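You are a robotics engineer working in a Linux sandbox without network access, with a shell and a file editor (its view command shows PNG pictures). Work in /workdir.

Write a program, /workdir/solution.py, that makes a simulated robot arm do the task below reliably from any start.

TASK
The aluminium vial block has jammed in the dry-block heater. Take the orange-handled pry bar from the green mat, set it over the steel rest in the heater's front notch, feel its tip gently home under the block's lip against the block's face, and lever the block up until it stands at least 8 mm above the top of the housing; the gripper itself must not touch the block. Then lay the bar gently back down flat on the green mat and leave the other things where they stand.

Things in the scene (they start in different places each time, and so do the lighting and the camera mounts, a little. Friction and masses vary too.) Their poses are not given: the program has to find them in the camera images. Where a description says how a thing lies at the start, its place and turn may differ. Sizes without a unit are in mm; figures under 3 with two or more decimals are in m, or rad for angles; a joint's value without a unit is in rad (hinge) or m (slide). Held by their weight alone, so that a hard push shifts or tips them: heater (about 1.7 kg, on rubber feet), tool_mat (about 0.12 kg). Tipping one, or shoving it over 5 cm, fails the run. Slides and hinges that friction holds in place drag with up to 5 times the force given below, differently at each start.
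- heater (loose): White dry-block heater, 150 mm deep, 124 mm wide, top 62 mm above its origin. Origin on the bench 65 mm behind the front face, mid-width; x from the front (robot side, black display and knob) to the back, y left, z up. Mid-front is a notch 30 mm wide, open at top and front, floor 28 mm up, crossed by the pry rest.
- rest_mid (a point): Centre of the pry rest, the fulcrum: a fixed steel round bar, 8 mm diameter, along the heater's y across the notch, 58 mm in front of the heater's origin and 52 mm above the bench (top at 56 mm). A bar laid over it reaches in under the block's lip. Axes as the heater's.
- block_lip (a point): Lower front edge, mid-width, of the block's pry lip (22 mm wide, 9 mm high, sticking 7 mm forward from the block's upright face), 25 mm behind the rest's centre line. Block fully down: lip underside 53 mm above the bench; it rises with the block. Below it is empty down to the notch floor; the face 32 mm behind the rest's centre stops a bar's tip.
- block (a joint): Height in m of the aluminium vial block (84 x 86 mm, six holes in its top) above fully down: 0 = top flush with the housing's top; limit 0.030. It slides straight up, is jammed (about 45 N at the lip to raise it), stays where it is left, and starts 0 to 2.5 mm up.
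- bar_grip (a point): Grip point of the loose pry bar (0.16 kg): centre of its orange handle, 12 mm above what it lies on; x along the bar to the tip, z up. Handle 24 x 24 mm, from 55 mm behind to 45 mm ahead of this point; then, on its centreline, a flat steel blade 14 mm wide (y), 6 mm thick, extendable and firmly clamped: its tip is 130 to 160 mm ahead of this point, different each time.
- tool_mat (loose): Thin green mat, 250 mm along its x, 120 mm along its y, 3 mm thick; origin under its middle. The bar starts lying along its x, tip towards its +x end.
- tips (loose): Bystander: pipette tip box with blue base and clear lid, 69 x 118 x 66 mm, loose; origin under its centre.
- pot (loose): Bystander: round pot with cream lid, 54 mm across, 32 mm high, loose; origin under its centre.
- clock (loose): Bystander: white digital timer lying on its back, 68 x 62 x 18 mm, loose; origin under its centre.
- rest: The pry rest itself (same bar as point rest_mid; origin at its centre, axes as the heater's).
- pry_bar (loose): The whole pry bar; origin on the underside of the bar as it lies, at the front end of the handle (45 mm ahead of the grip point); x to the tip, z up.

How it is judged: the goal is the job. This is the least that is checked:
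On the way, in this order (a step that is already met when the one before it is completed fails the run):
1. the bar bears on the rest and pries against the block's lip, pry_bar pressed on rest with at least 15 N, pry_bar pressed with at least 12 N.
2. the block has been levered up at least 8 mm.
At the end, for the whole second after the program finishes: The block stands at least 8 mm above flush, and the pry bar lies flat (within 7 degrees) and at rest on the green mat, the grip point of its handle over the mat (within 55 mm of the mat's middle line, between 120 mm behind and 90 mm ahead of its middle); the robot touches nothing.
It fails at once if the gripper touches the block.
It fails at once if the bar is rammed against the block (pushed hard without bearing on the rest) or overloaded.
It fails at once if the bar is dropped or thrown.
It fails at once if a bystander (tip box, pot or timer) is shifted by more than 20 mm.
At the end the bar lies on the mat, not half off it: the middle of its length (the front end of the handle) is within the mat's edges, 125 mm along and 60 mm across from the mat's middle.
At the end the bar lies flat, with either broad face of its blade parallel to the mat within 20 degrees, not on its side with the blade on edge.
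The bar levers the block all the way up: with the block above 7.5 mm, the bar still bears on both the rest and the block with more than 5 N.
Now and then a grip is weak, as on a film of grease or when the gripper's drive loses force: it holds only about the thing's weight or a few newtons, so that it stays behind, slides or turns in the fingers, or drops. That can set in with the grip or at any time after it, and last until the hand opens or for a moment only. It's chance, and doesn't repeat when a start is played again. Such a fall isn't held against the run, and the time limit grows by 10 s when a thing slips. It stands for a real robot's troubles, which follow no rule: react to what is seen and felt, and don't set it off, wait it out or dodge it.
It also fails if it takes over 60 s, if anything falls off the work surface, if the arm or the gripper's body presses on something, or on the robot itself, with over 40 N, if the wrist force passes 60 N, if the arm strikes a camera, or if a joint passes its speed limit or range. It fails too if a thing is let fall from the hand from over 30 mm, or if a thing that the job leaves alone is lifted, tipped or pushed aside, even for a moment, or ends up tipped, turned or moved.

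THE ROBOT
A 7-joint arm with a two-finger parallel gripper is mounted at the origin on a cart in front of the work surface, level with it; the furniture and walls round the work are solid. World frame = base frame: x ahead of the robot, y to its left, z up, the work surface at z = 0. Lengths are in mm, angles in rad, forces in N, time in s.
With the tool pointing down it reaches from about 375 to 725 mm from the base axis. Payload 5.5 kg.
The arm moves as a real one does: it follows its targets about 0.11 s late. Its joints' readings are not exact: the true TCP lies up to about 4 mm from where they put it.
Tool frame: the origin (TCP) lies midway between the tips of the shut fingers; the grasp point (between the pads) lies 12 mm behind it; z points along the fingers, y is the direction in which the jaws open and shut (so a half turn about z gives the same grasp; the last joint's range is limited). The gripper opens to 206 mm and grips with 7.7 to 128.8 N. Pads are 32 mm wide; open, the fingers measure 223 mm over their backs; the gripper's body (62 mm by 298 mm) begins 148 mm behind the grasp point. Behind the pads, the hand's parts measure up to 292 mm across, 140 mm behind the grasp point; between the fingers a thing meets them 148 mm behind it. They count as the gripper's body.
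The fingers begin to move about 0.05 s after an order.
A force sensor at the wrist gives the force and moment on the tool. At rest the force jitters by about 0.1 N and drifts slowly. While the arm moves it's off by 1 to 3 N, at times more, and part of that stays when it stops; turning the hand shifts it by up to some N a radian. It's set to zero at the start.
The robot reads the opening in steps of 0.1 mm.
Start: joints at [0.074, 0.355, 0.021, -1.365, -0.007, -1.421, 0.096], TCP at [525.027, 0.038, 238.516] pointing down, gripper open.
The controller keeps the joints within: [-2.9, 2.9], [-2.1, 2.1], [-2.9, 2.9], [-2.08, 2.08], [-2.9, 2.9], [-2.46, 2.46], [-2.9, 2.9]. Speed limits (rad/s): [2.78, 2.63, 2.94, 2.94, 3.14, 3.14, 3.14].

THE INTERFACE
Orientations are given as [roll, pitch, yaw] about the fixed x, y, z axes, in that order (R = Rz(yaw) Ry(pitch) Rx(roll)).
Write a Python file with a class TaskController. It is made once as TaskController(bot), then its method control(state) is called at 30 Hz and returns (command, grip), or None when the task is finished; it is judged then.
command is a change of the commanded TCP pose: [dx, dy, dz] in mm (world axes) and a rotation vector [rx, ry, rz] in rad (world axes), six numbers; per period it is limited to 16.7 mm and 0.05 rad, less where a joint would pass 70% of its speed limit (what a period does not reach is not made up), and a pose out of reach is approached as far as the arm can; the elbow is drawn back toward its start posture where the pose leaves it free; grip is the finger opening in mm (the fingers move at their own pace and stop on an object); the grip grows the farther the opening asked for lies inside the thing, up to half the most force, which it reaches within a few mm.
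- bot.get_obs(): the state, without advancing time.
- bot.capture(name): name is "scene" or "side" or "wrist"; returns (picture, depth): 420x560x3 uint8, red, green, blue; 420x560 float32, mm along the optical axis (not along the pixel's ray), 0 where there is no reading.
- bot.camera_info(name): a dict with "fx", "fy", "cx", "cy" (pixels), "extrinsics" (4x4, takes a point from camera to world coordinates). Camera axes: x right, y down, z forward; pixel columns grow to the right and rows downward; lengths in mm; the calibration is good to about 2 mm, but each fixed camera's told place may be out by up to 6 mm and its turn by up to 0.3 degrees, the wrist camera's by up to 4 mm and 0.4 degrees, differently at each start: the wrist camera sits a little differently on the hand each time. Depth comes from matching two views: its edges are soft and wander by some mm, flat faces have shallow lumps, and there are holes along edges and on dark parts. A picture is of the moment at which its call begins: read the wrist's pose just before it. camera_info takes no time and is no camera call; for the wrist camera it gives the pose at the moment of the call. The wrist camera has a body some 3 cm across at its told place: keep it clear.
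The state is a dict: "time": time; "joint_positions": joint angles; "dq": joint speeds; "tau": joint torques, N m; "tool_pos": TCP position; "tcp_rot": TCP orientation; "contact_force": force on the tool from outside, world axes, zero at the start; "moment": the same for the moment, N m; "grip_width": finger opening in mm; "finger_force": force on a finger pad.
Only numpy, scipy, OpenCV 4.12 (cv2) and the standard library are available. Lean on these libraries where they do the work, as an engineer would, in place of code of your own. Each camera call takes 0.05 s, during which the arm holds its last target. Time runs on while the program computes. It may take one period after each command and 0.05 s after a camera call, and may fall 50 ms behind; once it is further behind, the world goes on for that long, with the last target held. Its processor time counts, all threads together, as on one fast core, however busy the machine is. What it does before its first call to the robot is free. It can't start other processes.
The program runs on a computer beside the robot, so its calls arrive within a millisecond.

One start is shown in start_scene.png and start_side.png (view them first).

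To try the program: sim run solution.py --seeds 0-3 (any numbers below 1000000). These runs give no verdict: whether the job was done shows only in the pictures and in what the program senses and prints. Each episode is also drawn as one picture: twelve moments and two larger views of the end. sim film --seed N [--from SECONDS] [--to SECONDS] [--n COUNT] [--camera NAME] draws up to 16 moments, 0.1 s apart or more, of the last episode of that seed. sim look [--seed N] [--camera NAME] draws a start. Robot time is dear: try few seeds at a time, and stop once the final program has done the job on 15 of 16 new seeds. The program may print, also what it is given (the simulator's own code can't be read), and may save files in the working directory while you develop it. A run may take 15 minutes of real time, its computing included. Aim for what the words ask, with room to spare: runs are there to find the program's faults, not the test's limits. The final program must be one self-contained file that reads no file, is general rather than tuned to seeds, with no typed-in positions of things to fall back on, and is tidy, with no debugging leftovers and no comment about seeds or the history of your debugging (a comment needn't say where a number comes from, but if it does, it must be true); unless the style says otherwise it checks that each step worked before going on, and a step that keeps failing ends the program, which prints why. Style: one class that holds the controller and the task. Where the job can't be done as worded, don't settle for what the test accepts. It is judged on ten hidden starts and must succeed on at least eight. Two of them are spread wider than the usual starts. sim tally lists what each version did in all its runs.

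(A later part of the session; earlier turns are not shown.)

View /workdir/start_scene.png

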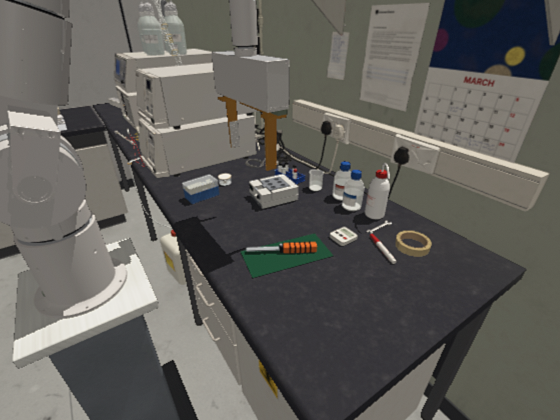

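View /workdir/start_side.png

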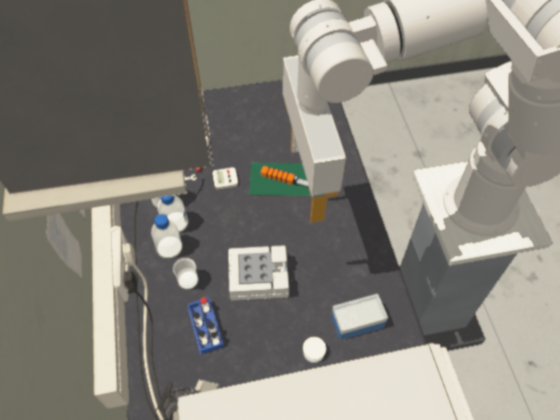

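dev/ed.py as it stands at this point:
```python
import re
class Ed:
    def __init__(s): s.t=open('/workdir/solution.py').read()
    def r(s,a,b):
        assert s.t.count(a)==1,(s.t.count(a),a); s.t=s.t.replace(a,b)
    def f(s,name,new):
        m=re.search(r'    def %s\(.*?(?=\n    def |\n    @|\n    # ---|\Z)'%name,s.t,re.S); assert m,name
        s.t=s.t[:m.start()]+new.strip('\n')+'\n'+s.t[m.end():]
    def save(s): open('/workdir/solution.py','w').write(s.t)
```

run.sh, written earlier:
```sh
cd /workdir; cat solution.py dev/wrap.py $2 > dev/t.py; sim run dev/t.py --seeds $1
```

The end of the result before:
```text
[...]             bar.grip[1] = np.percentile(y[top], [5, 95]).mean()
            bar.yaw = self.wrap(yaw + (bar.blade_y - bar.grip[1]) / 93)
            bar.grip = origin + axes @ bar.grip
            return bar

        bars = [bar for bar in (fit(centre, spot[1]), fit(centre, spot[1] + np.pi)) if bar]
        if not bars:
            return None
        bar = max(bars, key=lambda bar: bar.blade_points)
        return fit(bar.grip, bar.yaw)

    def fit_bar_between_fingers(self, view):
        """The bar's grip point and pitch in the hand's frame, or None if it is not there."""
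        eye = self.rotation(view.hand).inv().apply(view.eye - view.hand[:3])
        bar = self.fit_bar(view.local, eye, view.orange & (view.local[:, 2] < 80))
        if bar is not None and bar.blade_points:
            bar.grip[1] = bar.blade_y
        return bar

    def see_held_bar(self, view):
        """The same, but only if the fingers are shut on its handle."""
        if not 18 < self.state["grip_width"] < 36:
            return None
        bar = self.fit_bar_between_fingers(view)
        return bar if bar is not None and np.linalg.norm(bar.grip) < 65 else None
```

```bash
cd /workdir && sed -n 1,420p solution.py
```

```bash
cd /workdir && sed -n 421,780p solution.py
```

```bash
cd /workdir && sed -n 781,1200p solution.py; cat dev/run.sh dev/wrap.py
```

```text
"""Lever the jammed vial block out of the dry-block heater with the pry bar.

Lengths are in mm, angles in rad, forces in N. A hand pose is the array
[x, y, z, yaw, pitch, roll] of the TCP; the hand's frame has x towards the wrist
camera (and the tip of a held bar) and z up along the fingers. Positive pitch
lowers the tip. Every step of the task is a generator yielding one command a period.
"""
from itertools import product
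from types import SimpleNamespace

import cv2
import numpy as np
from scipy.interpolate import RegularGridInterpolator
from scipy.ndimage import distance_transform_edt
from scipy.optimize import least_squares
from scipy.spatial import cKDTree
from scipy.spatial.transform import Rotation

DT = 1 / 30
DEG = np.pi / 180
FLIP = Rotation.from_euler("x", np.pi)
UP = np.array([0, 0, 1.0, 0, 0, 0])
CAMERAS = ("scene", "side", "wrist")

# Arm and hand
SHOULDER_HEIGHT = 333.0
WRIST_TO_TCP = 469.0
WRIST_REACH = (430.0, 815.0)    # least and greatest distance from shoulder to wrist
SENSOR_TO_TCP = 299.0
HAND_MOMENT = 2340.0            # N mm, of the hand's weight about the sensor when held level
BODY_OUTLINE = np.array([[x, y, z] for x in (-31, 31) for y in (-149, -75, 75, 149)
                         for z in (160, 260)], float)
LEAST_RADIUS = 385.0            # from the base axis, with the hand pointing down
TURNING_RADIUS = 180.0          # swept by the gripper's body and the held bar
WIDE, OPEN, LIGHT, FIRM = 200.0, 48.0, 23.7, 0.0    # openings; LIGHT is just inside the handle
FINGER_THICKNESS = 8.5

# Heater, in its own frame
HEATER_TOP = 62.0
REST = np.array([-58.0, 0.0, 52.0])
REST_TOP = 56.0
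REST_TO_FACE = 32.0
SAFE_COUPLE = 770.0             # N mm that the heater's weight alone resists
HEATER_WEIGHT = 17.0
FOOT_FRICTION = 0.33            # share of the load on its feet that it takes without sliding

# Bar, from its grip point
BAR_WEIGHT = 1.57
BAR_BALANCE = 35.0

# Task
ENTRY_PITCH = 31 * DEG          # steep enough for the tip to pass under the lip
ENTRY_REACH = 13.0              # puts the tip between rest and lip
TIP_PLAY = 1.7                  # left between tip and face while levering
END_PITCH = -9 * DEG
RAISED = 8.8                    # block height taken as done: the 8 mm asked for and a margin
LEANS = np.array(sorted(range(-20, 21, 2), key=abs)) * DEG
CARRY_CLEARANCE = 90.0
LOOK_HEIGHT = 145.0
MAT_TOP = 3.0
MAT_HALF_SIZE = np.array([125.0, 60.0])
FINGER_CLEARANCE = 4.5
BODY_CLEARANCE = 13.0
MAT_LANE = 36.0                 # how far off the mat's middle line the bar may be put


class TaskController:
    def __init__(self, bot):
        self.bot = bot
        self.state = bot.get_obs()
        self.pose = np.zeros(6)
        self.pose = self.measured_pose()
        self.grip = self.state["grip_width"]
        self.zero = np.zeros(6)
        self.overviews = []     # from the fixed cameras
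        self.plan_views = []    # from above, before anything was moved
        self.tall = self.room = self.heater = self.mat = None
        self.length = None      # of the bar, from grip point to tip
        self.held = None        # the bar in the hand's frame, None when the hand is empty
        self.last_seen = None   # the same as of the latest picture
        self.firm_hold = None   # the same as it was picked up
        self.secure = True      # False if the grip is not fit for prying
        self.grasp_roll = 0.0
        self.spot = None        # rough place and direction of the loose bar
        self.bench_level = 0.0  # height at which the held bar would touch the bench
        self.block = 0.0
        self.end_pitch = END_PITCH
        self.extra_push = 0.0
        self.lookout = self.pose.copy()
        self.steps = self.task()

    def control(self, state):
        self.state = state
        try:
            return next(self.steps), self.grip
        except StopIteration:
            return None
        except RuntimeError as reason:
            self.say(f"giving up: {reason}")
            return None

    def say(self, text):
        print(f"{self.state['time']:5.1f} s  {text}")

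    # ------------------------------------------------------------------ task

    def task(self):
        self.survey()
        yield from self.inspect_heater()
        for _ in range(20):
            if self.held is None:
                bar = yield from self.find_bar()
                if self.block >= RAISED and self.lies_on_mat(bar):
                    self.say(f"done: block {self.block:.1f} mm up, bar flat on the mat")
                    return
                yield from self.pick_up(bar)
            elif self.block >= RAISED:
                yield from self.put_down(self.plan_laying)
            elif self.secure:
                yield from self.pry()
            else:
                yield from self.put_down(self.plan_parking)
        raise RuntimeError(f"too many tries; the block is {self.block:.1f} mm up")

    def survey(self):
        """Rough places of the heater, the bar and anything tall."""
        views = [self.capture(name) for name in CAMERAS]
        self.overviews, self.plan_views = views[:2], views[1:]
        self.map_tall_things(self.overviews)
        self.spot = self.spot_bar(views)
        points = np.vstack([v.points for v in views])
        z = points[:, 2]
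        xy, yaw = self.match_rectangle(points[abs(z - HEATER_TOP) < 9], points[z < 12], 150, 124)
        self.heater = SimpleNamespace(origin=np.r_[xy, 0] - 10 * self.heading(yaw), yaw=yaw)

    def inspect_heater(self):
        """Measure the heater and the block from straight above."""
        self.grip = 150.0
        for _ in range(3):
            yaw = np.clip(self.heater.yaw, -1, 1)
            xy = self.heater.origin[:2] - 70 * self.heading(yaw)[:2]
            yield from self.go_to(np.r_[xy, 160, yaw, 0, 0])
            self.plan_views.append(self.capture("wrist"))
            if self.measure_heater(self.plan_views[-1]):
                return
        raise RuntimeError("cannot make out the heater")

    def find_bar(self):
        """Bring the wrist camera over the loose bar and measure it and the mat."""
        self.grip = OPEN
        spot, self.spot = self.spot, None
        for attempt in range(4):
            if spot is None:
                yield from self.go_to(self.pose + UP * max(LOOK_HEIGHT - self.pose[2], 0))
                if attempt:
                    yield from self.go_to(self.lookout)
                spot = self.spot_bar([self.capture(name) for name in CAMERAS])
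            if spot is None:
                continue
            xy, yaw = spot
            aim = xy + 15 * self.heading(yaw)[:2]
            over = np.r_[self.clear_of_tall_things(aim), LOOK_HEIGHT + 40 * attempt, yaw, 0, 0]
            over[:2] *= max(1, LEAST_RADIUS / np.hypot(*over[:2]))
            if np.hypot(*(over - self.pose)[:2]) > 25:
                yield from self.move(self.pose + UP * max(CARRY_CLEARANCE - self.pose[2], 0))
            # Seen from aside, the bar would be hidden behind a finger.
            if np.hypot(*(over[:2] - aim)) > 15:
                self.grip = WIDE if self.pose[2] > 0.9 * CARRY_CLEARANCE else OPEN
            yield from self.go_to(self.unwound(over))
            view = self.capture("wrist")
            bar = self.fit_loose_bar(view)
            spot = (bar.grip[:2], bar.yaw) if bar else None
            if bar is None or abs(self.wrap(bar.yaw - yaw)) > 0.6 or np.hypot(*(bar.grip[:2] - xy)) > 50:
                continue
            if self.length is None and not (bar.tip_seen and 126 < bar.length < 164):
                continue
            if bar.on_edge:
                raise RuntimeError("the bar lies on its side, and the hand cannot roll it over")
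            self.find_mat(self.overviews + [view])
            if self.length is None:
                self.length = bar.length
                self.map_free_room(self.plan_views + [view], bar)
            return bar
        raise RuntimeError("cannot find the bar")

    def inside_mat(self, xy):
        """How far places lie inside the mat's edge; negative outside it."""
        local = (xy - self.mat.centre) @ Rotation.from_euler("z", self.mat.yaw).as_matrix()[:2, :2]
        return (MAT_HALF_SIZE - abs(local)).min(axis=-1)

    def surface_at(self, xy):
        return MAT_TOP if self.inside_mat(xy) > 0 else 0.0

    def lies_on_mat(self, bar):
        ends = bar.grip[:2] + np.outer([-45, 100], self.heading(bar.yaw)[:2])
        return self.inside_mat(ends).min() > 12 and abs(bar.pitch) < 4 * DEG

    def pick_up(self, bar):
        """Grip the handle and raise the bar a little to see that it comes along.

        Next to something tall the hand has to roll away from it and can only pinch the
        handle; that is good for moving the bar out, but not for prying.
        """
        grasp = self.plan_grasp(bar, for_prying=self.block < RAISED)
        pinch = grasp[5] != 0
        if pinch:
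            grasp = self.plan_grasp(bar, for_prying=False)
        self.say(f"taking the bar, hand pitched {grasp[4] / DEG:.0f} and rolled {grasp[5] / DEG:.0f} degrees")
        lay_flat = bar.grip[2] < 23 and abs(bar.pitch) < 3 * DEG
        yield from self.reach_down(grasp, feel_floor=lay_flat and grasp[2] > bar.grip[2] - 4)
        # While the bar lies on something hard, a light grip keeps the wrist force low.
        yield from self.close_hand(LIGHT)
        if self.held is None:
            yield from self.let_go()
            return
        self.firm_hold, self.grasp_roll = self.held, grasp[5]
        level = self.bar_bottom(self.measured_pose())
        if lay_flat:
            self.bench_level = level - self.surface_at(bar.grip[:2])
        if self.tip_in_notch():
            self.grip = FIRM
            yield from self.back_out()
        for command in self.move(self.pose + 22 * UP):
            if self.bar_bottom(self.measured_pose()) > level + 1:
                self.grip = FIRM
            yield command
        self.grip = FIRM
        yield from self.wait(0.15)
        if self.check_grip():
            self.held, self.secure = self.last_seen, not pinch
        elif self.held is not None and lay_flat:
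            yield from self.set_down(level)

    def reach_down(self, grasp, feel_floor):
        """Bring the open fingers down on either side of the handle; where the planned grasp
        is shallow, go on until a fingertip feels the surface."""
        if self.grip > OPEN:
            self.grip = OPEN
            yield from self.wait(0.25)
        yield from self.go_to(grasp + 28 * UP, pause=0.1)
        touched = yield from self.descend(grasp[2] - 0.5, stop_force=8, least_speed=10)
        if feel_floor and not touched:
            touched = yield from self.descend(grasp[2] - 11, stop_force=3, least_speed=5, aim=grasp[2])
        rise = 1.5 + self.measured_pose()[2] - self.pose[2] if touched else 1
        yield self.step(self.pose + rise * UP)
        if touched or grasp[5]:
            yield from self.wait(0.2)

    def plan_grasp(self, bar, for_prying):
        """Hand pose on the handle: pitched so that both it and the pry stroke are within
        reach, and rolled no more than keeps the gripper's body off tall things."""
        floor = MAT_TOP if self.inside_mat(bar.grip[:2]) > -35 else 0

        def grasp(lean, roll):
            pose = np.r_[bar.grip, self.pose[3] + self.wrap(bar.yaw - self.pose[3]), bar.pitch + lean, roll]
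            pose[2] = max(pose[2] - 12, floor) + FINGER_CLEARANCE
            pose[2] += 16 * abs(np.sin(pose[4])) + (OPEN / 2 + FINGER_THICKNESS) * abs(np.sin(roll))
            return pose

        def margin(lean):
            return min(self.reach_margin(grasp(lean, 0)), self.stroke_margin(lean) if for_prying else 25)

        lean = max(LEANS, key=margin)
        for roll in sorted(range(-30, 31, 2), key=abs):
            pose = grasp(lean, roll * DEG)
            if self.body_clearance(pose) >= BODY_CLEARANCE:
                return pose
        raise RuntimeError("there is no room for the hand at the bar")

    def stroke_margin(self, lean):
        """Reach to spare over the pry stroke (25 mm is plenty) with the hand so pitched on the bar."""
        held = SimpleNamespace(grip=np.array([0, 0, 5.0]), pitch=-lean)
        return min(25, self.reach_margin(self.pry_pose(ENTRY_PITCH, ENTRY_REACH, 20, held=held)),
                   self.reach_margin(self.pry_pose(END_PITCH, ENTRY_REACH, held=held)))

    def close_hand(self, opening):
        """Close on the handle and see how the bar sits in the fingers."""
        self.tare_for_bar()
        self.grip = opening
        for _ in range(25):
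            yield from self.wait(DT)
            if self.state["finger_force"] > 6:
                break
        yield from self.wait(0.1)
        self.held = self.see_held_bar(self.capture("wrist"))
        self.secure = True

    def let_go(self):
        self.grip, self.held = max(self.state["grip_width"], LIGHT) + 12, None
        self.spot = self.pose[:2].copy(), self.pose[3]
        yield self.step(self.pose + UP)
        yield from self.wait(0.2)
        yield from self.move(self.pose + 35 * UP)

    def check_grip(self, view=None):
        """Look at the bar in the hand; True if it is still where it was and firmly held."""
        bar = self.last_seen = self.see_held_bar(view or self.capture("wrist"))
        if bar is None:
            self.say("the bar is out of the hand")
            self.held = None
            return False
        turn = abs(bar.pitch - self.held.pitch)
        slide = np.linalg.norm(bar.grip - self.held.grip)
        force = self.state["finger_force"]
        if turn < 3 * DEG and slide < 4 and force > 30:
            return True
        if self.secure:
            self.say(f"weak grip ({force:.0f} N): the bar turned {turn / DEG:.0f} degrees and slid {slide:.0f} mm")
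        self.held, self.secure = bar, False
        return False

    def carry(self, goal):
        """Take the bar, clear of everything on the bench, to above `goal`.

        Stops and returns False if the grip turns weak or the bar sinks on the way.
        """
        up = np.r_[self.clear_of_tall_things(self.pose[:2]), self.pose[2:5], 0]
        over = np.r_[self.clear_of_tall_things(goal[:2]), goal[2:5], 0]
        for pose in (up, over):
            pose[2] += max(CARRY_CLEARANCE - self.lowest_point(pose), 0)
        was_secure, height = self.secure, self.lowest_point(up)

        def trouble():
            return not self.check_grip() and (
                was_secure or self.held is None or abs(self.lowest_point(up) - height) > 12)

        yield from self.move(up)
        for count, command in enumerate(self.go_to(over)):
            yield command
            if count % 11 == 0 and trouble():
                yield from self.brake(command)
                return False
        return not trouble()

    def bar_bottom(self, pose):
        """Height of the lowest corner of the held bar."""
        corners = [*product((-55, 45), (-12, 12), [-12]), (self.length, 0, -3)]
        corners = self.held.grip * [1, 0, 1] + Rotation.from_euler("y", self.held.pitch).apply(corners)
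        return pose[2] + self.rotation(pose).apply(corners)[:, 2].min()

    def lowest_point(self, pose):
        """Height of the held bar's bottom or, with a margin, of the fingertips."""
        fingertips = list(product((-16, 16), (-20, 20), [-2]))
        return min(self.bar_bottom(pose), pose[2] + self.rotation(pose).apply(fingertips)[:, 2].min())

    # ---------------------------------------------------------------- prying

    def rest_centre(self):
        return self.heater.origin + Rotation.from_euler("z", self.heater.yaw).apply(REST)

    def pry_pose(self, pitch, reach, gap=0.0, side=0.0, held=None):
        """Hand pose with the blade `gap` off the rest and its tip `reach` beyond it."""
        held = held or self.held
        bar = Rotation.from_euler("ZY", [self.heater.yaw, pitch])
        pose = np.r_[0, 0, 0, self.heater.yaw, pitch - held.pitch, 0]
        pose[:3] = (self.rest_centre() + bar.apply([reach - self.length, side, 7 + gap])
                    - self.rotation(pose).apply(held.grip))
        return pose

    def blade_state(self, pose):
        """The inverse of pry_pose: [pitch, reach, gap, side] for a hand pose."""
        pitch = pose[4] + self.held.pitch
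        grip = pose[:3] + self.rotation(pose).apply(self.held.grip) - self.rest_centre()
        x, y, z = Rotation.from_euler("ZY", [pose[3], pitch]).inv().apply(grip)
        return np.array([pitch, x + self.length, z - 7, y])

    @staticmethod
    def reach_at_face(pitch):
        """The reach at which the tip's upper edge, 10 mm off the rest's centre, meets the face."""
        return (REST_TO_FACE - 10 * np.sin(pitch)) / np.cos(pitch)

    def tip_in_notch(self, least_reach=0):
        """True if the held bar lies over the rest and reaches at least so far beyond it."""
        _, reach, gap, side = self.blade_state(self.measured_pose())
        return least_reach < reach < 45 and abs(gap) < 8 and abs(side) < 15

    def pry(self):
        """Set the bar in the notch, lever, withdraw it and look at the result."""
        if not (yield from self.carry(self.pry_pose(ENTRY_PITCH, ENTRY_REACH))):
            return
        ready = yield from self.seat_bar()
        tried = finished = False
        for _ in range(5):
            if self.held is None or not self.tip_in_notch(27):
                break
            if not self.secure:
                yield from self.regrip_in_notch()
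                ready = not finished
            elif ready:
                tried, ready = True, False
                finished = yield from self.lever()
                yield from self.unload()
        if self.held is not None:
            yield from self.back_out()
        yield from self.move(self.pose + UP * max(CARRY_CLEARANCE - self.pose[2], 25))
        if tried:
            yield from self.inspect_block()
        if finished and self.block < RAISED:
            self.end_pitch -= 3 * DEG

    def seat_bar(self):
        """Lower the blade onto the rest, then slide it in until the tip meets the block's face."""
        start = self.pry_pose(ENTRY_PITCH, ENTRY_REACH)
        yield from self.move(np.r_[start[:2], self.pose[2], start[3:]])
        if (yield from self.descend(start[2] + 7, stop_force=6, least_speed=20)):
            yield self.step(self.measured_pose() + 2 * UP)
            return self.fail("the blade met something above the rest")
        yield from self.wait(0.2)
        yield from self.tare()
        felt = 0
        while felt < 2:
            felt = felt + 1 if self.bar_load().normal > 1.3 else 0
            if self.measured_pose()[2] < start[2] - 7 or self.pose[2] < start[2] - 12:
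                return self.fail("the blade did not meet the rest")
            yield self.step(self.pose - 8 * DT * UP)
        if not self.check_grip():
            return False
        blade = self.blade_state(self.measured_pose())
        self.heater.origin[2] += blade[2] / np.cos(blade[0])
        blade = self.blade_state(self.measured_pose())
```

```text
        blade[2] -= 0.2

        home = self.reach_at_face(blade[0])
        drag = []
        while True:
            load = self.bar_load()
            drag.append(load.resistance)
            if len(drag) > 12 and drag[-1] - np.median(drag[-12:-3]) > 1.5 and blade[1] > home - 11:
                break
            if drag[-1] > 7 or blade[1] > home + 11:
                return self.fail("the tip did not find the block's face")
            blade[1] += (12 if blade[1] < home - 7 else 5.5) * DT
            blade[2] += np.clip(0.6 * (load.normal - 2.5), -3, 3) * DT
            yield self.step(self.pry_pose(*blade))

        # Touching both rest and face locates the rest better than the camera did.
        touch = self.measured_pose()
        yield self.step(self.pry_pose(blade[0], blade[1] - 1, *blade[2:]))
        if not self.check_grip():
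            return False
        pitch, reach, gap, _ = self.blade_state(touch)
        if reach < home - 8 or load.normal < 0.5:
            return self.fail("the tip was stopped before it was home")
        self.heater.origin += Rotation.from_euler("ZY", [touch[3], pitch]).apply([reach - home, 0, gap])
        self.say(f"tip home, {reach - home:+.1f} mm from where it was expected")
        yield from self.move(self.pry_pose(blade[0], home - TIP_PLAY, -0.3, blade[3]))
        return True

    def fail(self, reason):
        self.say(reason)
        self.check_grip()
        return False

    def comply(self, blade, load, press, push):
        """Shift the blade's target so that it presses on the rest with `press`, pushes the
        heater backwards with `push` and bears nothing sideways."""
        errors = [push - load.push, load.normal - press, load.side]
        blade[1:] += np.clip(np.multiply([1.1, 0.6, 0.5], errors), -5, 5) * DT

    def lever(self):
        """Turn the bar about the rest; False if the stroke had to be broken off.

        The couple that raises the block would also lift the heater's rear feet, so the bar
        pushes the heater backwards in step with that couple, short of making it slide.
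        """
        blade = self.blade_state(self.pose)
        start = blade.copy()
        couple = peak = rate = 0.0
        count = 0
        while blade[0] > self.end_pitch:
            load = self.bar_load()
            couple += 0.3 * (load.couple - couple)
            peak = max(peak, couple)
            extra = self.extra_push * np.clip(couple / SAFE_COUPLE, 0, 1)
            press = max(2.5, couple / (self.length - 30)) + extra
            wanted = max(couple / 200, (couple - SAFE_COUPLE) / REST_TOP)
            push = min(wanted, FOOT_FRICTION * (HEATER_WEIGHT + press)) + extra
            # Never yield to a heater that leans on the bar: that is what rights it.
            push = max(push, min(load.push, 15))
            actual = self.blade_state(self.measured_pose())
            short = self.reach_at_face(actual[0]) - TIP_PLAY - actual[1]
            if couple < 250:
                push = min(load.push + np.clip(2 * short, -1, 2), 2)
            elif short < -4:
                push = min(push, load.push)     # the heater is giving way
            self.comply(blade, load, press, push)
            lagging = np.clip((push - load.push - 2) / 3, 0, 0.7)
            rate += 0.15 * ((13 if blade[0] > 22 * DEG else 8 * (1 - lagging)) * DEG - rate)
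            blade[0] -= rate * DT
            yield self.step(self.pry_pose(*blade))
            count += 1
            if count % 18 == 0 or self.state["finger_force"] < 30:
                view = self.capture("wrist")
                if not self.check_grip(view):
                    return False
                tilt = self.heater_tilt(view)
                if tilt > 1.5 * DEG:
                    self.extra_push = min(self.extra_push + 2, 6)
                if tilt > 5 * DEG:
                    self.say("the heater is starting to tip")
                    return False
            if couple > 3500 or load.normal > 35 or abs(blade[2] - start[2]) > 10:
                self.say("the bar does not bear as it should")
                return False
        yield from self.wait(0.15)
        self.say(f"levered with up to {peak / 1000:.2f} N m")
        return self.check_grip()

    def unload(self):
        """Turn the bar back until its tip hardly bears on the lip."""
        if self.held is None:
            return
        blade = self.blade_state(self.pose)
        blade[1] -= 1.5
        rate = 0.0
        for _ in range(45):
            load = self.bar_load()
            if load.couple < 250:
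                break
            self.comply(blade, load, max(4, load.couple / (self.length - 30)), 0)
            rate += 0.2 * (6 * DEG - rate)
            blade[0] += rate * DT
            yield self.step(self.pry_pose(*blade))
        self.check_grip()

    def regrip_in_notch(self):
        """Let the bar's own weight hook it under the lip, and take a fresh grip there."""
        blade = self.blade_state(self.pose)
        hooked = (20 - 2.3 * self.block) * DEG
        if blade[0] > hooked:
            yield from self.move(self.pry_pose(hooked, blade[1], 0, blade[3]))
            yield from self.wait(0.2)
            self.check_grip()
            if self.held is None:
                return
        blade = self.blade_state(self.measured_pose())
        self.grip, self.held = OPEN - 10, None
        yield from self.wait(0.4)
        bar = self.fit_bar_between_fingers(self.capture("wrist"))
        if bar is not None:
            self.held = bar
            blade, self.held = self.blade_state(self.measured_pose()), None
        yield from self.go_to(self.pry_pose(*blade, held=self.firm_hold))
        yield from self.close_hand(FIRM)
        self.say("took a fresh grip")

    def back_out(self):
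        """Draw the bar back over the rest until its tip is clear of the lip."""
        blade = self.blade_state(self.pose)
        last_pitch = min(blade[0] + 3 * DEG, max(blade[0], ENTRY_PITCH))
        speed = 0.0
        while blade[1] > ENTRY_REACH:
            load = self.bar_load()
            speed += 0.15 * ((10 if load.couple > 250 else 35) - speed)
            blade[0] = min(blade[0] + 8 * DEG * DT, last_pitch)
            blade[1] -= speed * DT
            blade[2] += np.clip(0.8 * (load.normal - 2), -5, 5) * DT
            yield self.step(self.pry_pose(*blade))

    def inspect_block(self):
        """Measure the block from above the front of the heater."""
        for height in (125, 170):
            xy = self.rest_centre()[:2] - 70 * self.heading(self.heater.yaw)[:2]
            pose = np.r_[xy, height, self.heater.yaw, 0, 0]
            if self.held is not None:
                self.check_grip()
            if self.held is not None:
                rise = max(CARRY_CLEARANCE - self.lowest_point(pose), 0)
                pose += rise * UP
                if rise > 15:
                    yield from self.move(np.r_[self.pose[:2], pose[2], self.pose[3:]])
            yield from self.go_to(pose, pause=0.15)
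            if self.measure_heater(self.capture("wrist")):
                return
        raise RuntimeError("cannot see the block")

    # ----------------------------------------------------------- laying down

    def put_down(self, plan):
        """Take the bar to the place that `plan` chooses and leave it there."""
        self.check_grip()
        if self.held is None:
            return
        place = plan()
        goal = self.landing_pose(*place)
        if not self.way_is_free(goal) and not (yield from self.carry(goal)):
            return
        yield from self.go_to(self.landing_pose(*place) + 18 * UP, pause=0.1)
        self.check_grip()
        if self.held is not None:
            yield from self.set_down(self.bench_level + self.surface_at(place[0]))

    def room_for_bar(self, xy, yaw):
        """Whether there is room for the bar and the open fingers at each of these grip points and yaws."""
        stations = np.array([-55, -20, 15, 45, 80, 110, self.length])
        spots = xy[:, None] + stations[:, None] * np.c_[np.cos(yaw), np.sin(yaw)][:, None]
        return (self.room(spots) > [30, 48, 48, 35, 25, 25, 25]).all(axis=1)

    def way_is_free(self, goal):
        """True if the held bar can go straight to `goal` without being raised."""
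        path = np.linspace(self.pose, goal, 20)
        return (self.lowest_point(self.pose) > 15 and abs(self.pose[4] + self.held.pitch) < 5 * DEG
                and np.hypot(*(goal - self.pose)[:2]) < 160 and self.room_for_bar(path[:, :2], path[:, 3]).all()
                and min(map(self.body_clearance, path)) > BODY_CLEARANCE - 4)

    def landing_pose(self, xy, yaw, roll):
        """Hand pose at which the held bar touches down, to lie with its grip point at `xy`."""
        hand_pitch = np.clip(-self.held.pitch, -22 * DEG, 30 * DEG)
        ahead = self.length * (1 - np.cos(hand_pitch + self.held.pitch))
        pose = self.unwound(np.r_[np.r_[xy, 0] + ahead * self.heading(yaw), yaw, hand_pitch, roll])
        pose[:3] -= self.rotation(pose).apply(self.held.grip)
        pose[2] += self.bench_level + self.surface_at(xy) - self.lowest_point(pose)
        return pose

    def plan_laying(self):
        """Place, yaw and hand roll for the bar along the mat: as near its middle and with as
        little turning and rolling as reach and the room for the gripper's body allow."""
        def cost(option):
            yaw, across, along, roll = option
            return 30 * abs(self.wrap(yaw - self.pose[3])) + abs(across) + abs(along) + 5 * abs(roll)

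        options = product((self.mat.yaw, self.mat.yaw + np.pi), MAT_LANE * np.linspace(-1, 1, 5),
                          (0, -14, 14), range(-20, 21, 4))
        best, best_margin = None, -np.inf
        for yaw, across, along, roll in sorted(options, key=cost):
            offset = Rotation.from_euler("z", yaw).apply([along - (self.length - 55) / 2, across, 0])
            place = self.mat.centre + offset[:2], yaw, roll * DEG
            pose = self.landing_pose(*place)
            if self.body_clearance(pose) >= BODY_CLEARANCE and self.reach_margin(pose) > best_margin + 3:
                best, best_margin = place, self.reach_margin(pose)
                if best_margin > 5:
                    break
        if best is None:
            raise RuntimeError("there is no room for the hand at the mat")
        return best

    def plan_parking(self):
        """Place, yaw and hand roll for the nearest free spot at which the bar can be gripped afresh."""
        steps = np.arange(-300, 301, 15)
        options = np.array(list(product(steps, steps, np.array([0, -20, 20, -45, 45, -90, 90]) * DEG)))
        options = options[np.argsort(np.hypot(options[:, 0], options[:, 1]) + 120 * abs(options[:, 2]))]
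        xy, yaw = self.pose[:2] + options[:, :2], self.pose[3] + options[:, 2]
        free = self.room_for_bar(xy, yaw) & (np.hypot(*xy.T) > LEAST_RADIUS + 30)
        handle = xy[:, None] + np.array([-55, 0, 45])[:, None] * np.c_[np.cos(yaw), np.sin(yaw)][:, None]
        inside = self.inside_mat(handle)
        level = (inside > 10).all(axis=1) | (inside < -18).all(axis=1)
        lean = max(LEANS, key=self.stroke_margin)
        for index in np.flatnonzero(free & level):
            place = xy[index], yaw[index], self.grasp_roll
            poses = self.landing_pose(*place), np.r_[xy[index], 12, yaw[index], lean, 0]
            if all(self.reach_margin(pose) > 15 and self.body_clearance(pose) > BODY_CLEARANCE + 10 for pose in poses):
                self.say("putting the bar down for a fresh grip")
                return place
        return self.plan_laying()

    def set_down(self, level):
        """Lower the bar onto a surface at height `level`, tip it flat if it hangs, and let go."""
        pitch = self.pose[4] + self.held.pitch
        landing = self.pose[2] - (self.lowest_point(self.pose) - level)
        doubt = 1 + 7 * abs(np.sin(self.grasp_roll))    # a pinched handle sits rolled in the fingers
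        # A light grip lets the bar give way in the fingers as it lands.
        light = self.state["grip_width"] - 0.1
        if pitch > 6 * DEG:
            yield from self.move(np.r_[self.pose[:2], landing + 1, self.pose[3:]])
            self.grip = light
            landing = yield from self.tip_flat(pitch, level)
        for command in self.descend(landing - doubt - 4, stop_force=4, least_speed=5, aim=landing + doubt):
            if self.pose[2] < landing + 14:
                self.grip = light
            yield command
        yield from self.let_go()

    def tip_flat(self, pitch, level):
        """Swing a bar that stands on its tip down about that tip until it is nearly flat;
        returns the hand's height at which it will lie."""
        along, _, above = Rotation.from_euler("y", -self.held.pitch).apply(self.held.grip)
        landing = level + max(12 - above, FINGER_CLEARANCE + 16 * abs(np.sin(self.pose[4])))
        start, back = self.pose.copy(), -np.r_[self.heading(self.pose[3]), 0, 0, 0] * (self.length + along)
        end = min(landing + 5, start[2])
        count = max(round(pitch / (22 * DEG * DT)), 15)
        for angle in pitch * (0.5 + 0.5 * np.cos(np.linspace(0, np.pi, count))):
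            pose = start + back * (np.cos(angle) - np.cos(pitch))
            pose[2] = end + (start[2] - end) * np.sin(angle) / np.sin(pitch)
            yield self.step(pose)
        yield from self.wait(0.15)
        return landing

    # ---------------------------------------------------------------- motion

    @staticmethod
    def wrap(angle):
        return (angle + np.pi) % (2 * np.pi) - np.pi

    @staticmethod
    def heading(yaw):
        return np.array([np.cos(yaw), np.sin(yaw), 0.0])

    @staticmethod
    def rotation(pose):
        return Rotation.from_euler("ZYX", pose[3:6])

    def measured_pose(self):
        angles = (Rotation.from_euler("xyz", self.state["tcp_rot"]) * FLIP).as_euler("ZYX")
        angles[0] = self.pose[3] + self.wrap(angles[0] - self.pose[3])
        return np.r_[self.state["tool_pos"], angles]

    def unwound(self, pose):
        """The same pose with a yaw within the last joint's range, near the present one if it can be."""
        middle = np.arctan2(pose[1], pose[0]) + 5 * DEG
        yaw = self.pose[3] + self.wrap(pose[3] - self.pose[3])
        if abs(yaw - middle) > 183 * DEG:
            yaw = middle + self.wrap(yaw - middle)
        return np.r_[pose[:3], yaw, pose[4:]]

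    def reach_margin(self, pose):
        wrist = pose[:3] + self.rotation(pose).apply([0, 0, WRIST_TO_TCP])
        distance = np.linalg.norm(wrist - [0, 0, SHOULDER_HEIGHT])
        return min(distance - WRIST_REACH[0], WRIST_REACH[1] - distance)

    def step(self, pose):
        """The command that takes the target to `pose`."""
        turn = (self.rotation(pose) * self.rotation(self.pose).inv()).as_rotvec()
        command = np.r_[pose[:3] - self.pose[:3], turn]
        self.pose = np.array(pose, float)
        return command

    def wait(self, seconds):
        for _ in range(round(seconds / DT)):
            yield np.zeros(6)

    def move(self, goal, speed=330.0):
        """A smooth straight move."""
        start, change = self.pose.copy(), goal - self.pose
        distance, turn = np.linalg.norm(change[:3]), np.linalg.norm(change[3:])
        if distance < 0.3 and turn < 0.1 * DEG:
            return
        ramp = np.clip(np.sqrt((distance + 400 * turn) / 350), 0.15, 0.6)
        seconds = max(distance / speed, turn / 1.4, ramp)
        rate = np.convolve(np.ones(int(np.ceil(seconds / DT))), np.hanning(round(ramp / DT) + 2)[1:-1])
        limit = max(30, np.linalg.norm(self.state["contact_force"]) + 10)
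        for share in np.cumsum(rate) / rate.sum():
            yield self.step(start + share * change)
            if np.linalg.norm(self.state["contact_force"]) > limit:
                raise RuntimeError("the hand ran into something")

    def descend(self, height, stop_force, least_speed, aim=None):
        """Go straight down to `height`, slowing on nearing `aim`; True if something is felt first."""
        aim = height if aim is None else aim
        before = self.state["contact_force"][2]
        speed = 0.0
        while self.pose[2] > height:
            speed = max(min(speed + 400 * DT, 4.5 * (self.pose[2] - aim)), least_speed)
            yield self.step(self.pose - speed * DT * UP)
            # The sensor reads a few newtons off while the arm moves fast.
            if self.state["contact_force"][2] - before > stop_force + min(speed / 10, 4):
                return True
        return False

    def brake(self, command):
        """Bring the move that last gave `command` smoothly to a halt."""
        change = np.r_[command[:3], command[5], 0, 0]
        for share in np.linspace(1, 0, 8)[1:]:
            yield self.step(self.pose + share * change)

    def go_to(self, goal, pause=0.25):
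        """Move and come to rest, making up for whatever the arm's limits left out."""
        for _ in range(2):
            yield from self.move(goal)
            yield from self.wait(pause)
            if self.arrived():
                return
            yield from self.wait(0.3)
            if self.arrived():
                return
            self.say(f"off target by {self.measured_pose() - self.pose}")
            self.pose = self.measured_pose()

    def arrived(self):
        error = self.measured_pose() - self.pose
        return np.linalg.norm(error[:3]) < 4 and np.linalg.norm(error[3:]) < 1 * DEG
```

```text

    # ----------------------------------------------------------------- touch

    def raw_wrench(self):
        """Force and moment (N mm) at the sensor, less the moments of hand's and bar's weight."""
        hand = self.rotation(self.measured_pose())
        weights = np.array([0, 0, -HAND_MOMENT])
        if self.held is not None:
            balance = self.held.grip + Rotation.from_euler("y", self.held.pitch).apply([BAR_BALANCE, 0, 0])
            weights = weights + BAR_WEIGHT * (balance - [0, 0, SENSOR_TO_TCP])
        moment = 1000 * self.state["moment"] - np.cross(hand.apply(weights), [0, 0, -1])
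        return np.r_[self.state["contact_force"], moment]

    def tare(self):
        samples = []
        for _ in range(4):
            samples.append(self.raw_wrench())
            yield np.zeros(6)
        self.zero = np.mean(samples, axis=0)

    def tare_for_bar(self):
        """Tare the empty hand to what it will read once it carries the bar."""
        self.zero = self.raw_wrench() - [0, 0, BAR_WEIGHT, 0, 0, 0]

    def wrench(self):
        """Force and moment at the sensor since the last tare."""
        return np.split(self.raw_wrench() - self.zero, 2)

    def bar_load(self):
        """What the heater does to the held bar."""
        force, moment = self.wrench()
        pose = self.measured_pose()
        to_bar = Rotation.from_euler("ZY", [pose[3], pose[4] + self.held.pitch]).inv()
        arm = to_bar.apply(self.rest_centre() - pose[:3] - self.rotation(pose).apply([0, 0, SENSOR_TO_TCP]))
        push = -force @ self.heading(pose[3])
        force, moment = to_bar.apply(force), to_bar.apply(moment)
        return SimpleNamespace(
            push=push, normal=force[2], side=-moment[0] / arm[2],
            resistance=-(moment[1] + arm[0] * force[2]) / (arm[2] + 7),
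            couple=(moment - np.cross(arm, force))[1])

    # ---------------------------------------------------------------- vision

    def capture(self, name):
        """The camera's valid pixels as world points with their colour classes."""
        self.state = self.bot.get_obs()
        hand = self.measured_pose()
        info = self.bot.camera_info(name)
        picture, depth = self.bot.capture(name)
        rows, cols = np.nonzero(depth)
        rays = np.c_[(cols - info["cx"]) / info["fx"], (rows - info["cy"]) / info["fy"], np.ones(len(rows))]
        extrinsics = np.asarray(info["extrinsics"])
        eye = extrinsics[:3, 3]
        points = (rays * depth[rows, cols, None]) @ extrinsics[:3, :3].T + eye
        hue, saturation, value = cv2.cvtColor(picture, cv2.COLOR_RGB2HSV)[rows, cols].T
        view = SimpleNamespace(
            points=points, pixels=np.c_[cols, rows], eye=eye, hand=hand,
            orange=(hue >= 6) & (hue <= 32) & (saturation > 140) & (value > 70),
            green=(hue > 55) & (hue < 90) & (saturation > 70) & (value > 20),
            whiteness=value * (1 - saturation / 255))
        view.local = (points - hand[:3]) @ self.rotation(hand).as_matrix()
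        return view

    @staticmethod
    def along_rays(points, eye, level):
        """The points slid along their viewing rays to z = level."""
        return eye + (points - eye) * ((level - eye[2]) / (points[:, 2] - eye[2]))[:, None]

    @staticmethod
    def occupancy(points, cell):
        """Point counts on a grid over the work area, and the cells' x and y."""
        xs, ys = np.arange(250, 951, cell), np.arange(-650, 651, cell)
        index = np.round((points[:, :2] - [xs[0], ys[0]]) / cell).astype(int)
        index = index[((index >= 0) & (index < [len(xs), len(ys)])).all(axis=1)]
        counts = np.bincount(index[:, 0] * len(ys) + index[:, 1], minlength=len(xs) * len(ys))
        return counts.reshape(len(xs), len(ys)), xs, ys

    def match_rectangle(self, inside, outside, length, width):
        """Centre and yaw (within a quarter turn of x) of a rectangle made of the `inside` points."""
        cell = 5
        hits, xs, ys = self.occupancy(inside, cell)
        misses = self.occupancy(outside, cell)[0]
        evidence = ((hits - misses) / np.maximum(hits + misses, 1)).astype(np.float32)
        span = np.arange(-30, 31) * cell
        x, y = np.meshgrid(span, span, indexing="ij")
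        best = (-np.inf,)
        for yaw in np.arange(-90, 90, 4) * DEG:
            beyond = np.maximum(abs(x * np.cos(yaw) + y * np.sin(yaw)) - length / 2,
                                abs(y * np.cos(yaw) - x * np.sin(yaw)) - width / 2)
            kernel = np.clip(-beyond / 3, -1, 1) * (beyond < 12)
            score = cv2.filter2D(evidence, -1, kernel.astype(np.float32), borderType=cv2.BORDER_CONSTANT)
            i, j = np.unravel_index(score.argmax(), score.shape)
            best = max(best, (score[i, j], xs[i], ys[j], yaw))
        return np.array(best[1:3], float), best[3]

    def map_tall_things(self, views):
        """Where things stand that are tall enough to meet the gripper's body."""
        points = np.vstack([v.points[np.hypot(*v.local[:, :2].T) > 230] for v in views])
        counts, xs, ys = self.occupancy(points[(points[:, 2] > 140) & (points[:, 2] < 450)], 8)
        i, j = np.nonzero(counts >= 12)
        self.tall = cKDTree(np.vstack([np.c_[xs[i], ys[j]], [1e4, 0]]))

    def map_free_room(self, views, bar):
        """Distance from anywhere on the bench to the nearest thing, edge or unseen patch."""
        cell, bare, covered = 10, 0, 0
        for view in views:
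            z = view.points[:, 2] - np.median(view.points[abs(view.points[:, 2]) < 12, 2])
            counts, xs, ys = self.occupancy(view.points[abs(z) < 9], cell)
            bare = bare + counts
            covered = covered + self.occupancy(view.points[(z > 11) & (z < 90)], cell)[0]
        places = np.stack(np.meshgrid(xs, ys, indexing="ij"), axis=-1)
        centreline = bar.grip[:2] + np.outer(np.arange(-55, self.length, 5), self.heading(bar.yaw)[:2])
        free = (bare > 0) & (covered <= 0.25 * bare)
        free |= (self.inside_mat(places) > 0) | (cKDTree(centreline).query(places)[0] < 24)
        self.room = RegularGridInterpolator((xs, ys), cell * distance_transform_edt(free),
                                            bounds_error=False, fill_value=0)

    def body_clearance(self, pose):
        """Distance from the gripper's body to the nearest tall thing; negative inside it."""
        corners = (pose[:3] + self.rotation(pose).apply(BODY_OUTLINE))[:, :2]
        distance, index = self.tall.query(corners)
        nearest = self.tall.data[index]
        beyond = np.sum((corners - nearest) * (pose[:2] - nearest), axis=1) < 0
        return np.where(beyond, -distance, distance).min()

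    def clear_of_tall_things(self, xy):
        """The nearest place at which the hand and bar can turn freely."""
        for _ in range(5):
            distance, index = self.tall.query(xy)
            if distance < TURNING_RADIUS:
                xy = xy + (xy - self.tall.data[index]) * (TURNING_RADIUS / distance - 1)
        return xy

    def find_mat(self, views):
        points = np.vstack([v.points for v in views])
        green = np.concatenate([v.green for v in views])
        low = abs(points[:, 2]) < 11
        centre, yaw = self.match_rectangle(points[low & green], points[low & ~green], *2 * MAT_HALF_SIZE)
        self.mat = SimpleNamespace(centre=centre, yaw=yaw)

    def in_heater_frame(self, points):
        return (points - self.heater.origin) @ Rotation.from_euler("z", self.heater.yaw).as_matrix()

    def measure_heater(self, view):
        """Update the heater's pose and the block's height from a wrist view; False if unclear."""
        if not self.fit_heater(view):
            return False
        height = self.block_height(view)
        if height is None:
            return False
        self.block = height
        x, y, _ = self.heater.origin
        self.say(f"heater at ({x:.1f}, {y:.1f}), turned {self.heater.yaw / DEG:.1f} degrees; block {height:.1f} mm up")
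        return True

    def fit_heater(self, view):
        """Fit the outline of the heater's top to a wrist view; False if it does not fit."""
        points = view.points[(np.hypot(*(view.points - self.heater.origin)[:, :2].T) < 135)
                             & (view.points[:, 2] < 90)][::2]
        tops = points[abs(points[:, 2] - HEATER_TOP) < 9, 2]
        if len(tops) < 500:
            return False
        level = np.percentile(tops, 30)
        is_top = points[:, 2] > level - 18
        flat = self.along_rays(points, view.eye, level)[:, :2]

        def outline(guess, xy):
            x, y = ((xy - guess[:2]) @ Rotation.from_euler("z", guess[2]).as_matrix()[:2, :2]).T
            housing = np.minimum(75 - abs(x - 10), 62 - abs(y))
            notch = np.minimum(10.5 - abs(x + 43.5), 15 - abs(y))
            return np.minimum(housing, -notch)

        def fit(guess, band, softness, stride):
            near = np.flatnonzero(abs(outline(guess, flat)) < band)[::stride]
            result = least_squares(
                lambda g: 0.5 + 0.5 * np.tanh(outline(g, flat[near]) / softness) - is_top[near],
                guess, x_scale=[1, 1, 0.01], max_nfev=12)
            return result.x

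        def misfit(guess):
            inside = outline(guess, flat)
            return np.mean(((inside > 0) != is_top)[abs(inside) < 8])

        centre = self.heater.origin[:2] + 10 * self.heading(self.heater.yaw)[:2]
        yaws = self.wrap(self.heater.yaw + np.arange(4) * np.pi / 2)
        guesses = [fit(np.r_[centre - 10 * self.heading(yaw)[:2], yaw], 22, 6, 4)
                   for yaw in yaws if abs(yaw) < 100 * DEG]
        best = fit(min(guesses, key=misfit), 6, 1.5, 1)
        self.heater = SimpleNamespace(origin=np.r_[best[:2], level - HEATER_TOP], yaw=best[2])
        x, y, z = self.in_heater_frame(points).T
        cheeks = (abs(x + 46) < 12) & (abs(abs(y) - 39) < 17) & (abs(z - HEATER_TOP) < 6)
        if misfit(best) > 0.25 or cheeks.sum() < 100:
            return False
        self.heater.origin[2] += np.median(z[cheeks]) - HEATER_TOP
        return True

    def block_height(self, view):
        """Height of the block's top over the housing beside it, or None if they are not in view."""
        x, y, z = self.in_heater_frame(view.points).T
        near = (z > HEATER_TOP - 6) & (z < HEATER_TOP + 33)
        block = near & (abs(x - 16) < 38) & (abs(abs(y) - 26) < 13)
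        block &= np.hypot(abs(x - 16) - 20, abs(y) - 27) > 13
        housing = near & (abs(x - 5) < 60) & (abs(abs(y) - 53) < 5)
        if block.sum() < 80 or housing.sum() < 80:
            return None
        return np.median(z[block]) - np.median(z[housing])

    def heater_tilt(self, view):
        """How far the heater's top is tipped forwards, from its front part; 0 if that is hidden."""
        x, y, z = self.in_heater_frame(view.points).T
        top = (abs(x + 42) < 14) & (abs(abs(y) - 39) < 17) & (abs(z - HEATER_TOP) < 6)
        if top.sum() < 1000 or np.ptp(x[top]) < 20:
            return 0.0
        line = np.polyfit(x[top], z[top], 1)
        top &= abs(z - np.polyval(line, x)) < 1
        return np.arctan(np.polyfit(x[top], z[top], 1)[0])

    def handle_points(self, views):
        """The largest cluster of orange points over the bench, fingers left out."""
        points = np.vstack([v.points[v.orange & (v.local[:, 2] < -15)] for v in views])
        points = points[(points[:, 2] > 5) & (points[:, 2] < 130)]
        counts, xs, ys = self.occupancy(points, 5)
        count, labels = cv2.connectedComponents(cv2.dilate((counts > 0).astype(np.uint8), np.ones((3, 3))))
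        if count < 2:
            return None
        i, j = np.nonzero(labels == 1 + np.bincount(labels.ravel(), counts.ravel())[1:].argmax())
        points = points[cKDTree(np.c_[xs[i], ys[j]]).query(points[:, :2])[0] < 5]
        return points if len(points) > 25 else None

    def spot_bar(self, views):
        """Rough place of the handle and direction of the tip, or None."""
        handle = self.handle_points(views)
        if handle is None:
            return None
        centre = handle.mean(axis=0)
        axis = np.linalg.svd((handle - centre)[:, :2], full_matrices=False)[2][0]
        if sum(self.blade_evidence(view, centre, axis) for view in views) < 0:
            axis = -axis
        return centre[:2], np.arctan2(axis[1], axis[0])

    @staticmethod
    def blade_evidence(view, centre, axis):
        """Positive if in the picture a bright strip continues the handle along `axis`, negative if against it."""
        offsets = view.points - centre
        near = (np.linalg.norm(offsets, axis=1) < 220) & (view.local[:, 2] < -15)
        offsets, pixels, whiteness = offsets[near], view.pixels[near], view.whiteness[near]
        handle = view.orange[near] & (np.linalg.norm(offsets, axis=1) < 90)
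        if handle.sum() < 40:
            return 0
        pixels = pixels - pixels[handle].mean(axis=0)
        pixels = pixels @ np.linalg.svd(pixels[handle], full_matrices=False)[2].T
        along, across = (pixels / (np.sqrt(3) * pixels[handle].std(axis=0))).T
        along *= np.sign(along[handle] @ (offsets[handle, :2] @ axis))

        def ridge(side):
            band = abs(side * along - 1.8) < 0.45
            strips = [whiteness[band & (abs(across - middle) < 0.35)] for middle in (0, -1.4, 1.4)]
            if min(map(len, strips)) < 4:
                return 0
            return max(strips[0].mean() - max(strips[1].mean(), strips[2].mean()), 0)

        return ridge(1) - ridge(-1)

    def fit_bar(self, points, eye, orange):
        """Fit the bar to points in a frame whose x-z plane nearly holds its centreline."""
        close = (abs(points[:, 1]) < 30) & (np.linalg.norm(points, axis=1) < 240)
        points, orange = points[close], orange[close]
        orange &= (abs(points[:, 1]) < 7) & (np.linalg.norm(points, axis=1) < 105)
        top = points[orange]
        near = np.ones(len(top), bool)
        for tolerance in (8, 4, 2, 1.5):
            if near.sum() < 100:
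                return None
            centre = top[near].mean(axis=0) * [1, 0, 1]
            x, z = np.linalg.svd((top[near] - centre)[:, ::2], full_matrices=False)[2][0]
            pitch = (np.arctan2(-z, x) + 60 * DEG) % np.pi - 60 * DEG
            axes = Rotation.from_euler("y", pitch).as_matrix()
            near = abs((top - centre) @ axes[:, 2]) < tolerance
        local, eye = (points - centre) @ axes, (eye - centre) @ axes
        handle = self.along_rays(local[orange & (abs(local[:, 2]) < 5)], eye, 0)
        grip_x = np.percentile(handle[:, 0], 99.5) - 44.5
        bar = SimpleNamespace(grip=centre + axes @ [grip_x, 0, -12], pitch=pitch, blade_points=0)

        x, y, z = (local - [grip_x, 0, 0]).T
        stem = (x > 66) & (x < 110) & (abs(y) < 12) & (abs(z + 8) < 5)
        if stem.sum() < 40:
            return bar
        middle = np.median(y[stem])
        level = np.median(z[stem & (abs(y - middle) < 4)])
        blade = local[(abs(z - level) < 4.5) & (x > 66) & (x < 175) & (abs(y - middle) < 11)]
        blade = self.along_rays(blade, eye, level) - [grip_x, 0, 0]
        left, right = np.percentile(blade[blade[:, 0] < 110, 1], [5, 95])
        bar.blade_points, bar.blade_y = stem.sum(), (left + right) / 2
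        bar.on_edge = right - left < 8
        bar.length = np.percentile(blade[abs(blade[:, 1] - bar.blade_y) < 5, 0], 99) + 0.8
        seen = self.along_rays(local, eye, level) - [grip_x + bar.length, bar.blade_y, 0]
        bar.tip_seen = np.sum((seen[:, 0] > 5) & (abs(seen[:, 1]) < 7)) > 20
        return bar

    def fit_loose_bar(self, view):
        """Grip point, yaw, pitch and length of the loose bar from a wrist view, or None."""
        spot = self.spot_bar([view])
        if spot is None:
            return None
        centre = np.r_[spot[0], np.median(self.handle_points([view])[:, 2])]
        near = (view.local[:, 2] < -15) & (np.linalg.norm(view.points - centre, axis=1) < 240)

        def fit(origin, yaw):
            axes = Rotation.from_euler("z", yaw).as_matrix()
            points, eye = (view.points[near] - origin) @ axes, (view.eye - origin) @ axes
            bar = self.fit_bar(points, eye, view.orange[near])
            if bar is None or not bar.blade_points:
                return None
            x, y, z = ((points - bar.grip) @ Rotation.from_euler("y", bar.pitch).as_matrix()).T
            top = (abs(x + 5) < 45) & (abs(y) < 20) & (abs(z - 12) < 4)
            bar.grip[1] = np.percentile(y[top], [5, 95]).mean()
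            bar.yaw = self.wrap(yaw + (bar.blade_y - bar.grip[1]) / 93)
            bar.grip = origin + axes @ bar.grip
            return bar

        bars = [bar for bar in (fit(centre, spot[1]), fit(centre, spot[1] + np.pi)) if bar]
        if not bars:
            return None
        bar = max(bars, key=lambda bar: bar.blade_points)
        return fit(bar.grip, bar.yaw)

    def fit_bar_between_fingers(self, view):
        """The bar's grip point and pitch in the hand's frame, or None if it is not there."""
        eye = self.rotation(view.hand).inv().apply(view.eye - view.hand[:3])
        bar = self.fit_bar(view.local, eye, view.orange & (view.local[:, 2] < 80))
        if bar is not None and bar.blade_points:
            bar.grip[1] = bar.blade_y
        return bar

    def see_held_bar(self, view):
        """The same, but only if the fingers are shut on its handle."""
        if not 18 < self.state["grip_width"] < 36:
            return None
        bar = self.fit_bar_between_fingers(view)
        return bar if bar is not None and np.linalg.norm(bar.grip) < 65 else None
cd /workdir; cat solution.py dev/wrap.py $2 > dev/t.py; sim run dev/t.py --seeds $1

import pickle as _pk, os as _os, time as _tm
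np.set_printoptions(precision=2,suppress=True,linewidth=200)
_Base=TaskController
class _Bot:
    def __init__(s,b,p): s.b=b; s.p=p
    def get_obs(s): return s.b.get_obs()
    def camera_info(s,n): return s.b.camera_info(n)
    def capture(s,n):
        ci=s.b.camera_info(n); st=s.b.get_obs(); r=s.b.capture(n); s.p.append((n,*r,ci,st)); return r
class TaskController(_Base):
    def __init__(s,bot):
        s._pics=[]; s._log=[]; s._msg=[]
        super().__init__(_Bot(bot,s._pics))
    def say(s,t):
        s._msg.append((s.state['time'],t)); super().say(t)
    def let_go(s):
        L=s._log[-12:]; print('      release ff %.1f fz'%s.state['finger_force'],np.array([l[0]['contact_force'][2] for l in L[-5:]]),'v %.1f'%((L[-6][0]['tool_pos'][2]-L[-1][0]['tool_pos'][2])*6),'clear %.0f'%s.body_clearance(s.measured_pose()))
        return super().let_go()
    def control(s,st):
        s._log.append((st,s.pose.copy(),s.zero.copy(),s.grip,getattr(getattr(s,'held',None),'pitch',0)))
        try: r=super().control(st)
        except Exception:
            import traceback; print(traceback.format_exc()); r=None
        if st['time']>59: r=None
        if r is None:
            tag='%d_%d'%(int(_tm.time())%100000,_os.getpid()%1000)
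            keep=[p for i,p in enumerate(s._pics) if i<7 or i>len(s._pics)-3 or any(abs(p[4]['time']-t)<0.12 for t,_ in s._msg)][:34]
            _pk.dump((s._log,keep,s._msg),open(f'/workdir/dev/logs/{tag}.pkl','wb')); print('log',tag)
        return r
```

```bash
cd /workdir && cat > /tmp/e.py <<'E'
import sys; sys.path.insert(0,'dev')
from ed import Ed
e=Ed()
e.r("# N mm that the heater's weight alone resists","# N mm, safely less than the heater's weight alone resists")
e.r("""            self.say(f"off target by {self.measured_pose() - self.pose}")
""","""            self.say("the arm fell short of its target")
""")
e.r("""        self.say(f"taking the bar, hand pitched {grasp[4] / DEG:.0f} and rolled {grasp[5] / DEG:.0f} degrees")
""","""        self.say("pinching the bar with a rolled hand" if pinch else "taking the bar")
""")
e.r("yield from self.go_to(self.lookout)","yield from self.go_to(self.unwound(self.lookout))")
e.r("""        middle = np.median(y[stem])
""","""        middle = np.percentile(y[stem], 50, method="nearest")
""")
e.r("""        left, right = np.percentile(blade[blade[:, 0] < 110, 1], [5, 95])
        bar.blade_points, bar.blade_y = stem.sum(), (left + right) / 2
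        bar.on_edge = right - left < 8
        bar.length = np.percentile(blade[abs(blade[:, 1] - bar.blade_y) < 5, 0], 99) + 0.8
""","""        if np.sum(blade[:, 0] < 110) < 10:
            return bar
        left, right = np.percentile(blade[blade[:, 0] < 110, 1], [5, 95])
        spine = blade[abs(blade[:, 1] - (left + right) / 2) < 5, 0]
        if len(spine) < 10:
            return bar
        bar.blade_points, bar.blade_y = stem.sum(), (left + right) / 2
        bar.on_edge = right - left < 8
        bar.length = np.percentile(spine, 99) + 0.8
""")
e.r('''"""Height of the held bar's bottom or, with a margin, of the fingertips."""''','''"""Height of the held bar's bottom or, with a margin, of the fingertips if they are lower."""''')
e.save()
E
python3 /tmp/e.py; python3 -c "import numpy; print(numpy.__version__)"; python3 -m pyflakes solution.py 2>&1 | head
python3 - <<'E'
import re
s=open('/workdir/solution.py').read()
for n in set(re.findall(r'def (\w+)',s))|set(re.findall(r'^([A-Z_]+) =',s,re.M))|set(re.findall(r'self\.(\w+) =',s)):
    if len(re.findall(r'\b'+n+r'\b',s))<2: print('unused',n)
E
bash dev/run.sh 15,50; bash dev/run.sh 13 dev/iH.py
```

```text
2.3.5
unused control
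unused __init__
seed 15: ran (48.18 s, 0.6 s of it while the program computed)
  peaks (forces smoothed over 0.04 s; joint_speed as a share of its limit): {'wrist_N': 16.84, 'joint_speed': 0.29}
  printed:
      1.7 s  heater at (560.0, -18.4), turned -13.1 degrees; block 2.0 mm up
      3.5 s  pinching the bar with a rolled hand
      9.0 s  putting the bar down for a fresh grip
          release ff 28.5 fz [-0.98 -0.81 -0.11  0.31  4.97] v 4.4 clear 31
     14.9 s  taking the bar
     28.8 s  tip home, +5.5 mm from where it was expected
     34.8 s  levered with up to 1.39 N m
     38.4 s  heater at (559.6, -19.1), turned -13.5 degrees; block 11.6 mm up
          release ff 12.9 fz [-1.3  -1.28 -1.34 -1.26  1.26] v 4.9 clear 20
     46.7 s  done: block 11.6 mm up, bar flat on the mat
    log 23583_393
seed 50: ran (47.83 s, 0.55 s of it while the program computed)
  peaks (forces smoothed over 0.04 s; joint_speed as a share of its limit): {'wrist_N': 27.34, 'joint_speed': 0.41}
  printed:
      1.7 s  heater at (543.8, 33.2), turned 33.5 degrees; block 1.3 mm up
      5.2 s  pinching the bar with a rolled hand
     10.5 s  putting the bar down for a fresh grip
          release ff 3.6 fz [-1.67 -1.61 -0.07  1.67  5.36] v 5.3 clear 117
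     15.0 s  taking the bar
     28.2 s  tip home, -2.0 mm from where it was expected
     34.3 s  levered with up to 1.40 N m
     38.0 s  heater at (544.7, 32.4), turned 33.6 degrees; block 11.9 mm up
          release ff 15.2 fz [-0.96 -0.61  0.28  2.38  5.41] v 4.4 clear 16
     46.3 s  done: block 11.9 mm up, bar flat on the mat
    log 23583_392
seed 15 drawn, picture: /workdir/pics/film_53_15.png
seed 50 drawn, picture: /workdir/pics/film_53_50.png
2 run
seed 13: ran (44.68 s, 0.56 s of it while the program computed)
  peaks (forces smoothed over 0.04 s; joint_speed as a share of its limit): {'wrist_N': 18.68, 'joint_speed': 0.49}
  printed:
      1.7 s  heater at (691.4, 89.2), turned 8.6 degrees; block 0.3 mm up
      3.2 s  taking the bar
    INJECT 7.875
      8.1 s  weak grip (2 N): the bar turned 1 degrees and slid 1 mm
      8.4 s  putting the bar down for a fresh grip
          release ff 16.0 fz [ 2.38  2.49  2.8   2.64 12.48] v 4.9 clear 87
     17.1 s  taking the bar
     27.7 s  tip home, +1.2 mm from where it was expected
     33.4 s  levered with up to 1.30 N m
          tilts [-0.5 -1.1 -1.3 -1.2 -1.2 -1.2 -1.1 -1. ]
     36.8 s  heater at (691.1, 88.8), turned 8.5 degrees; block 11.4 mm up
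          release ff 12.6 fz [-1.91 -1.7  -0.85  2.37  5.14] v 4.8 clear 42
     43.2 s  done: block 11.4 mm up, bar flat on the mat
    log 23617_435
seed 13 drawn, picture: /workdir/pics/film_54_13.png
1 run
```

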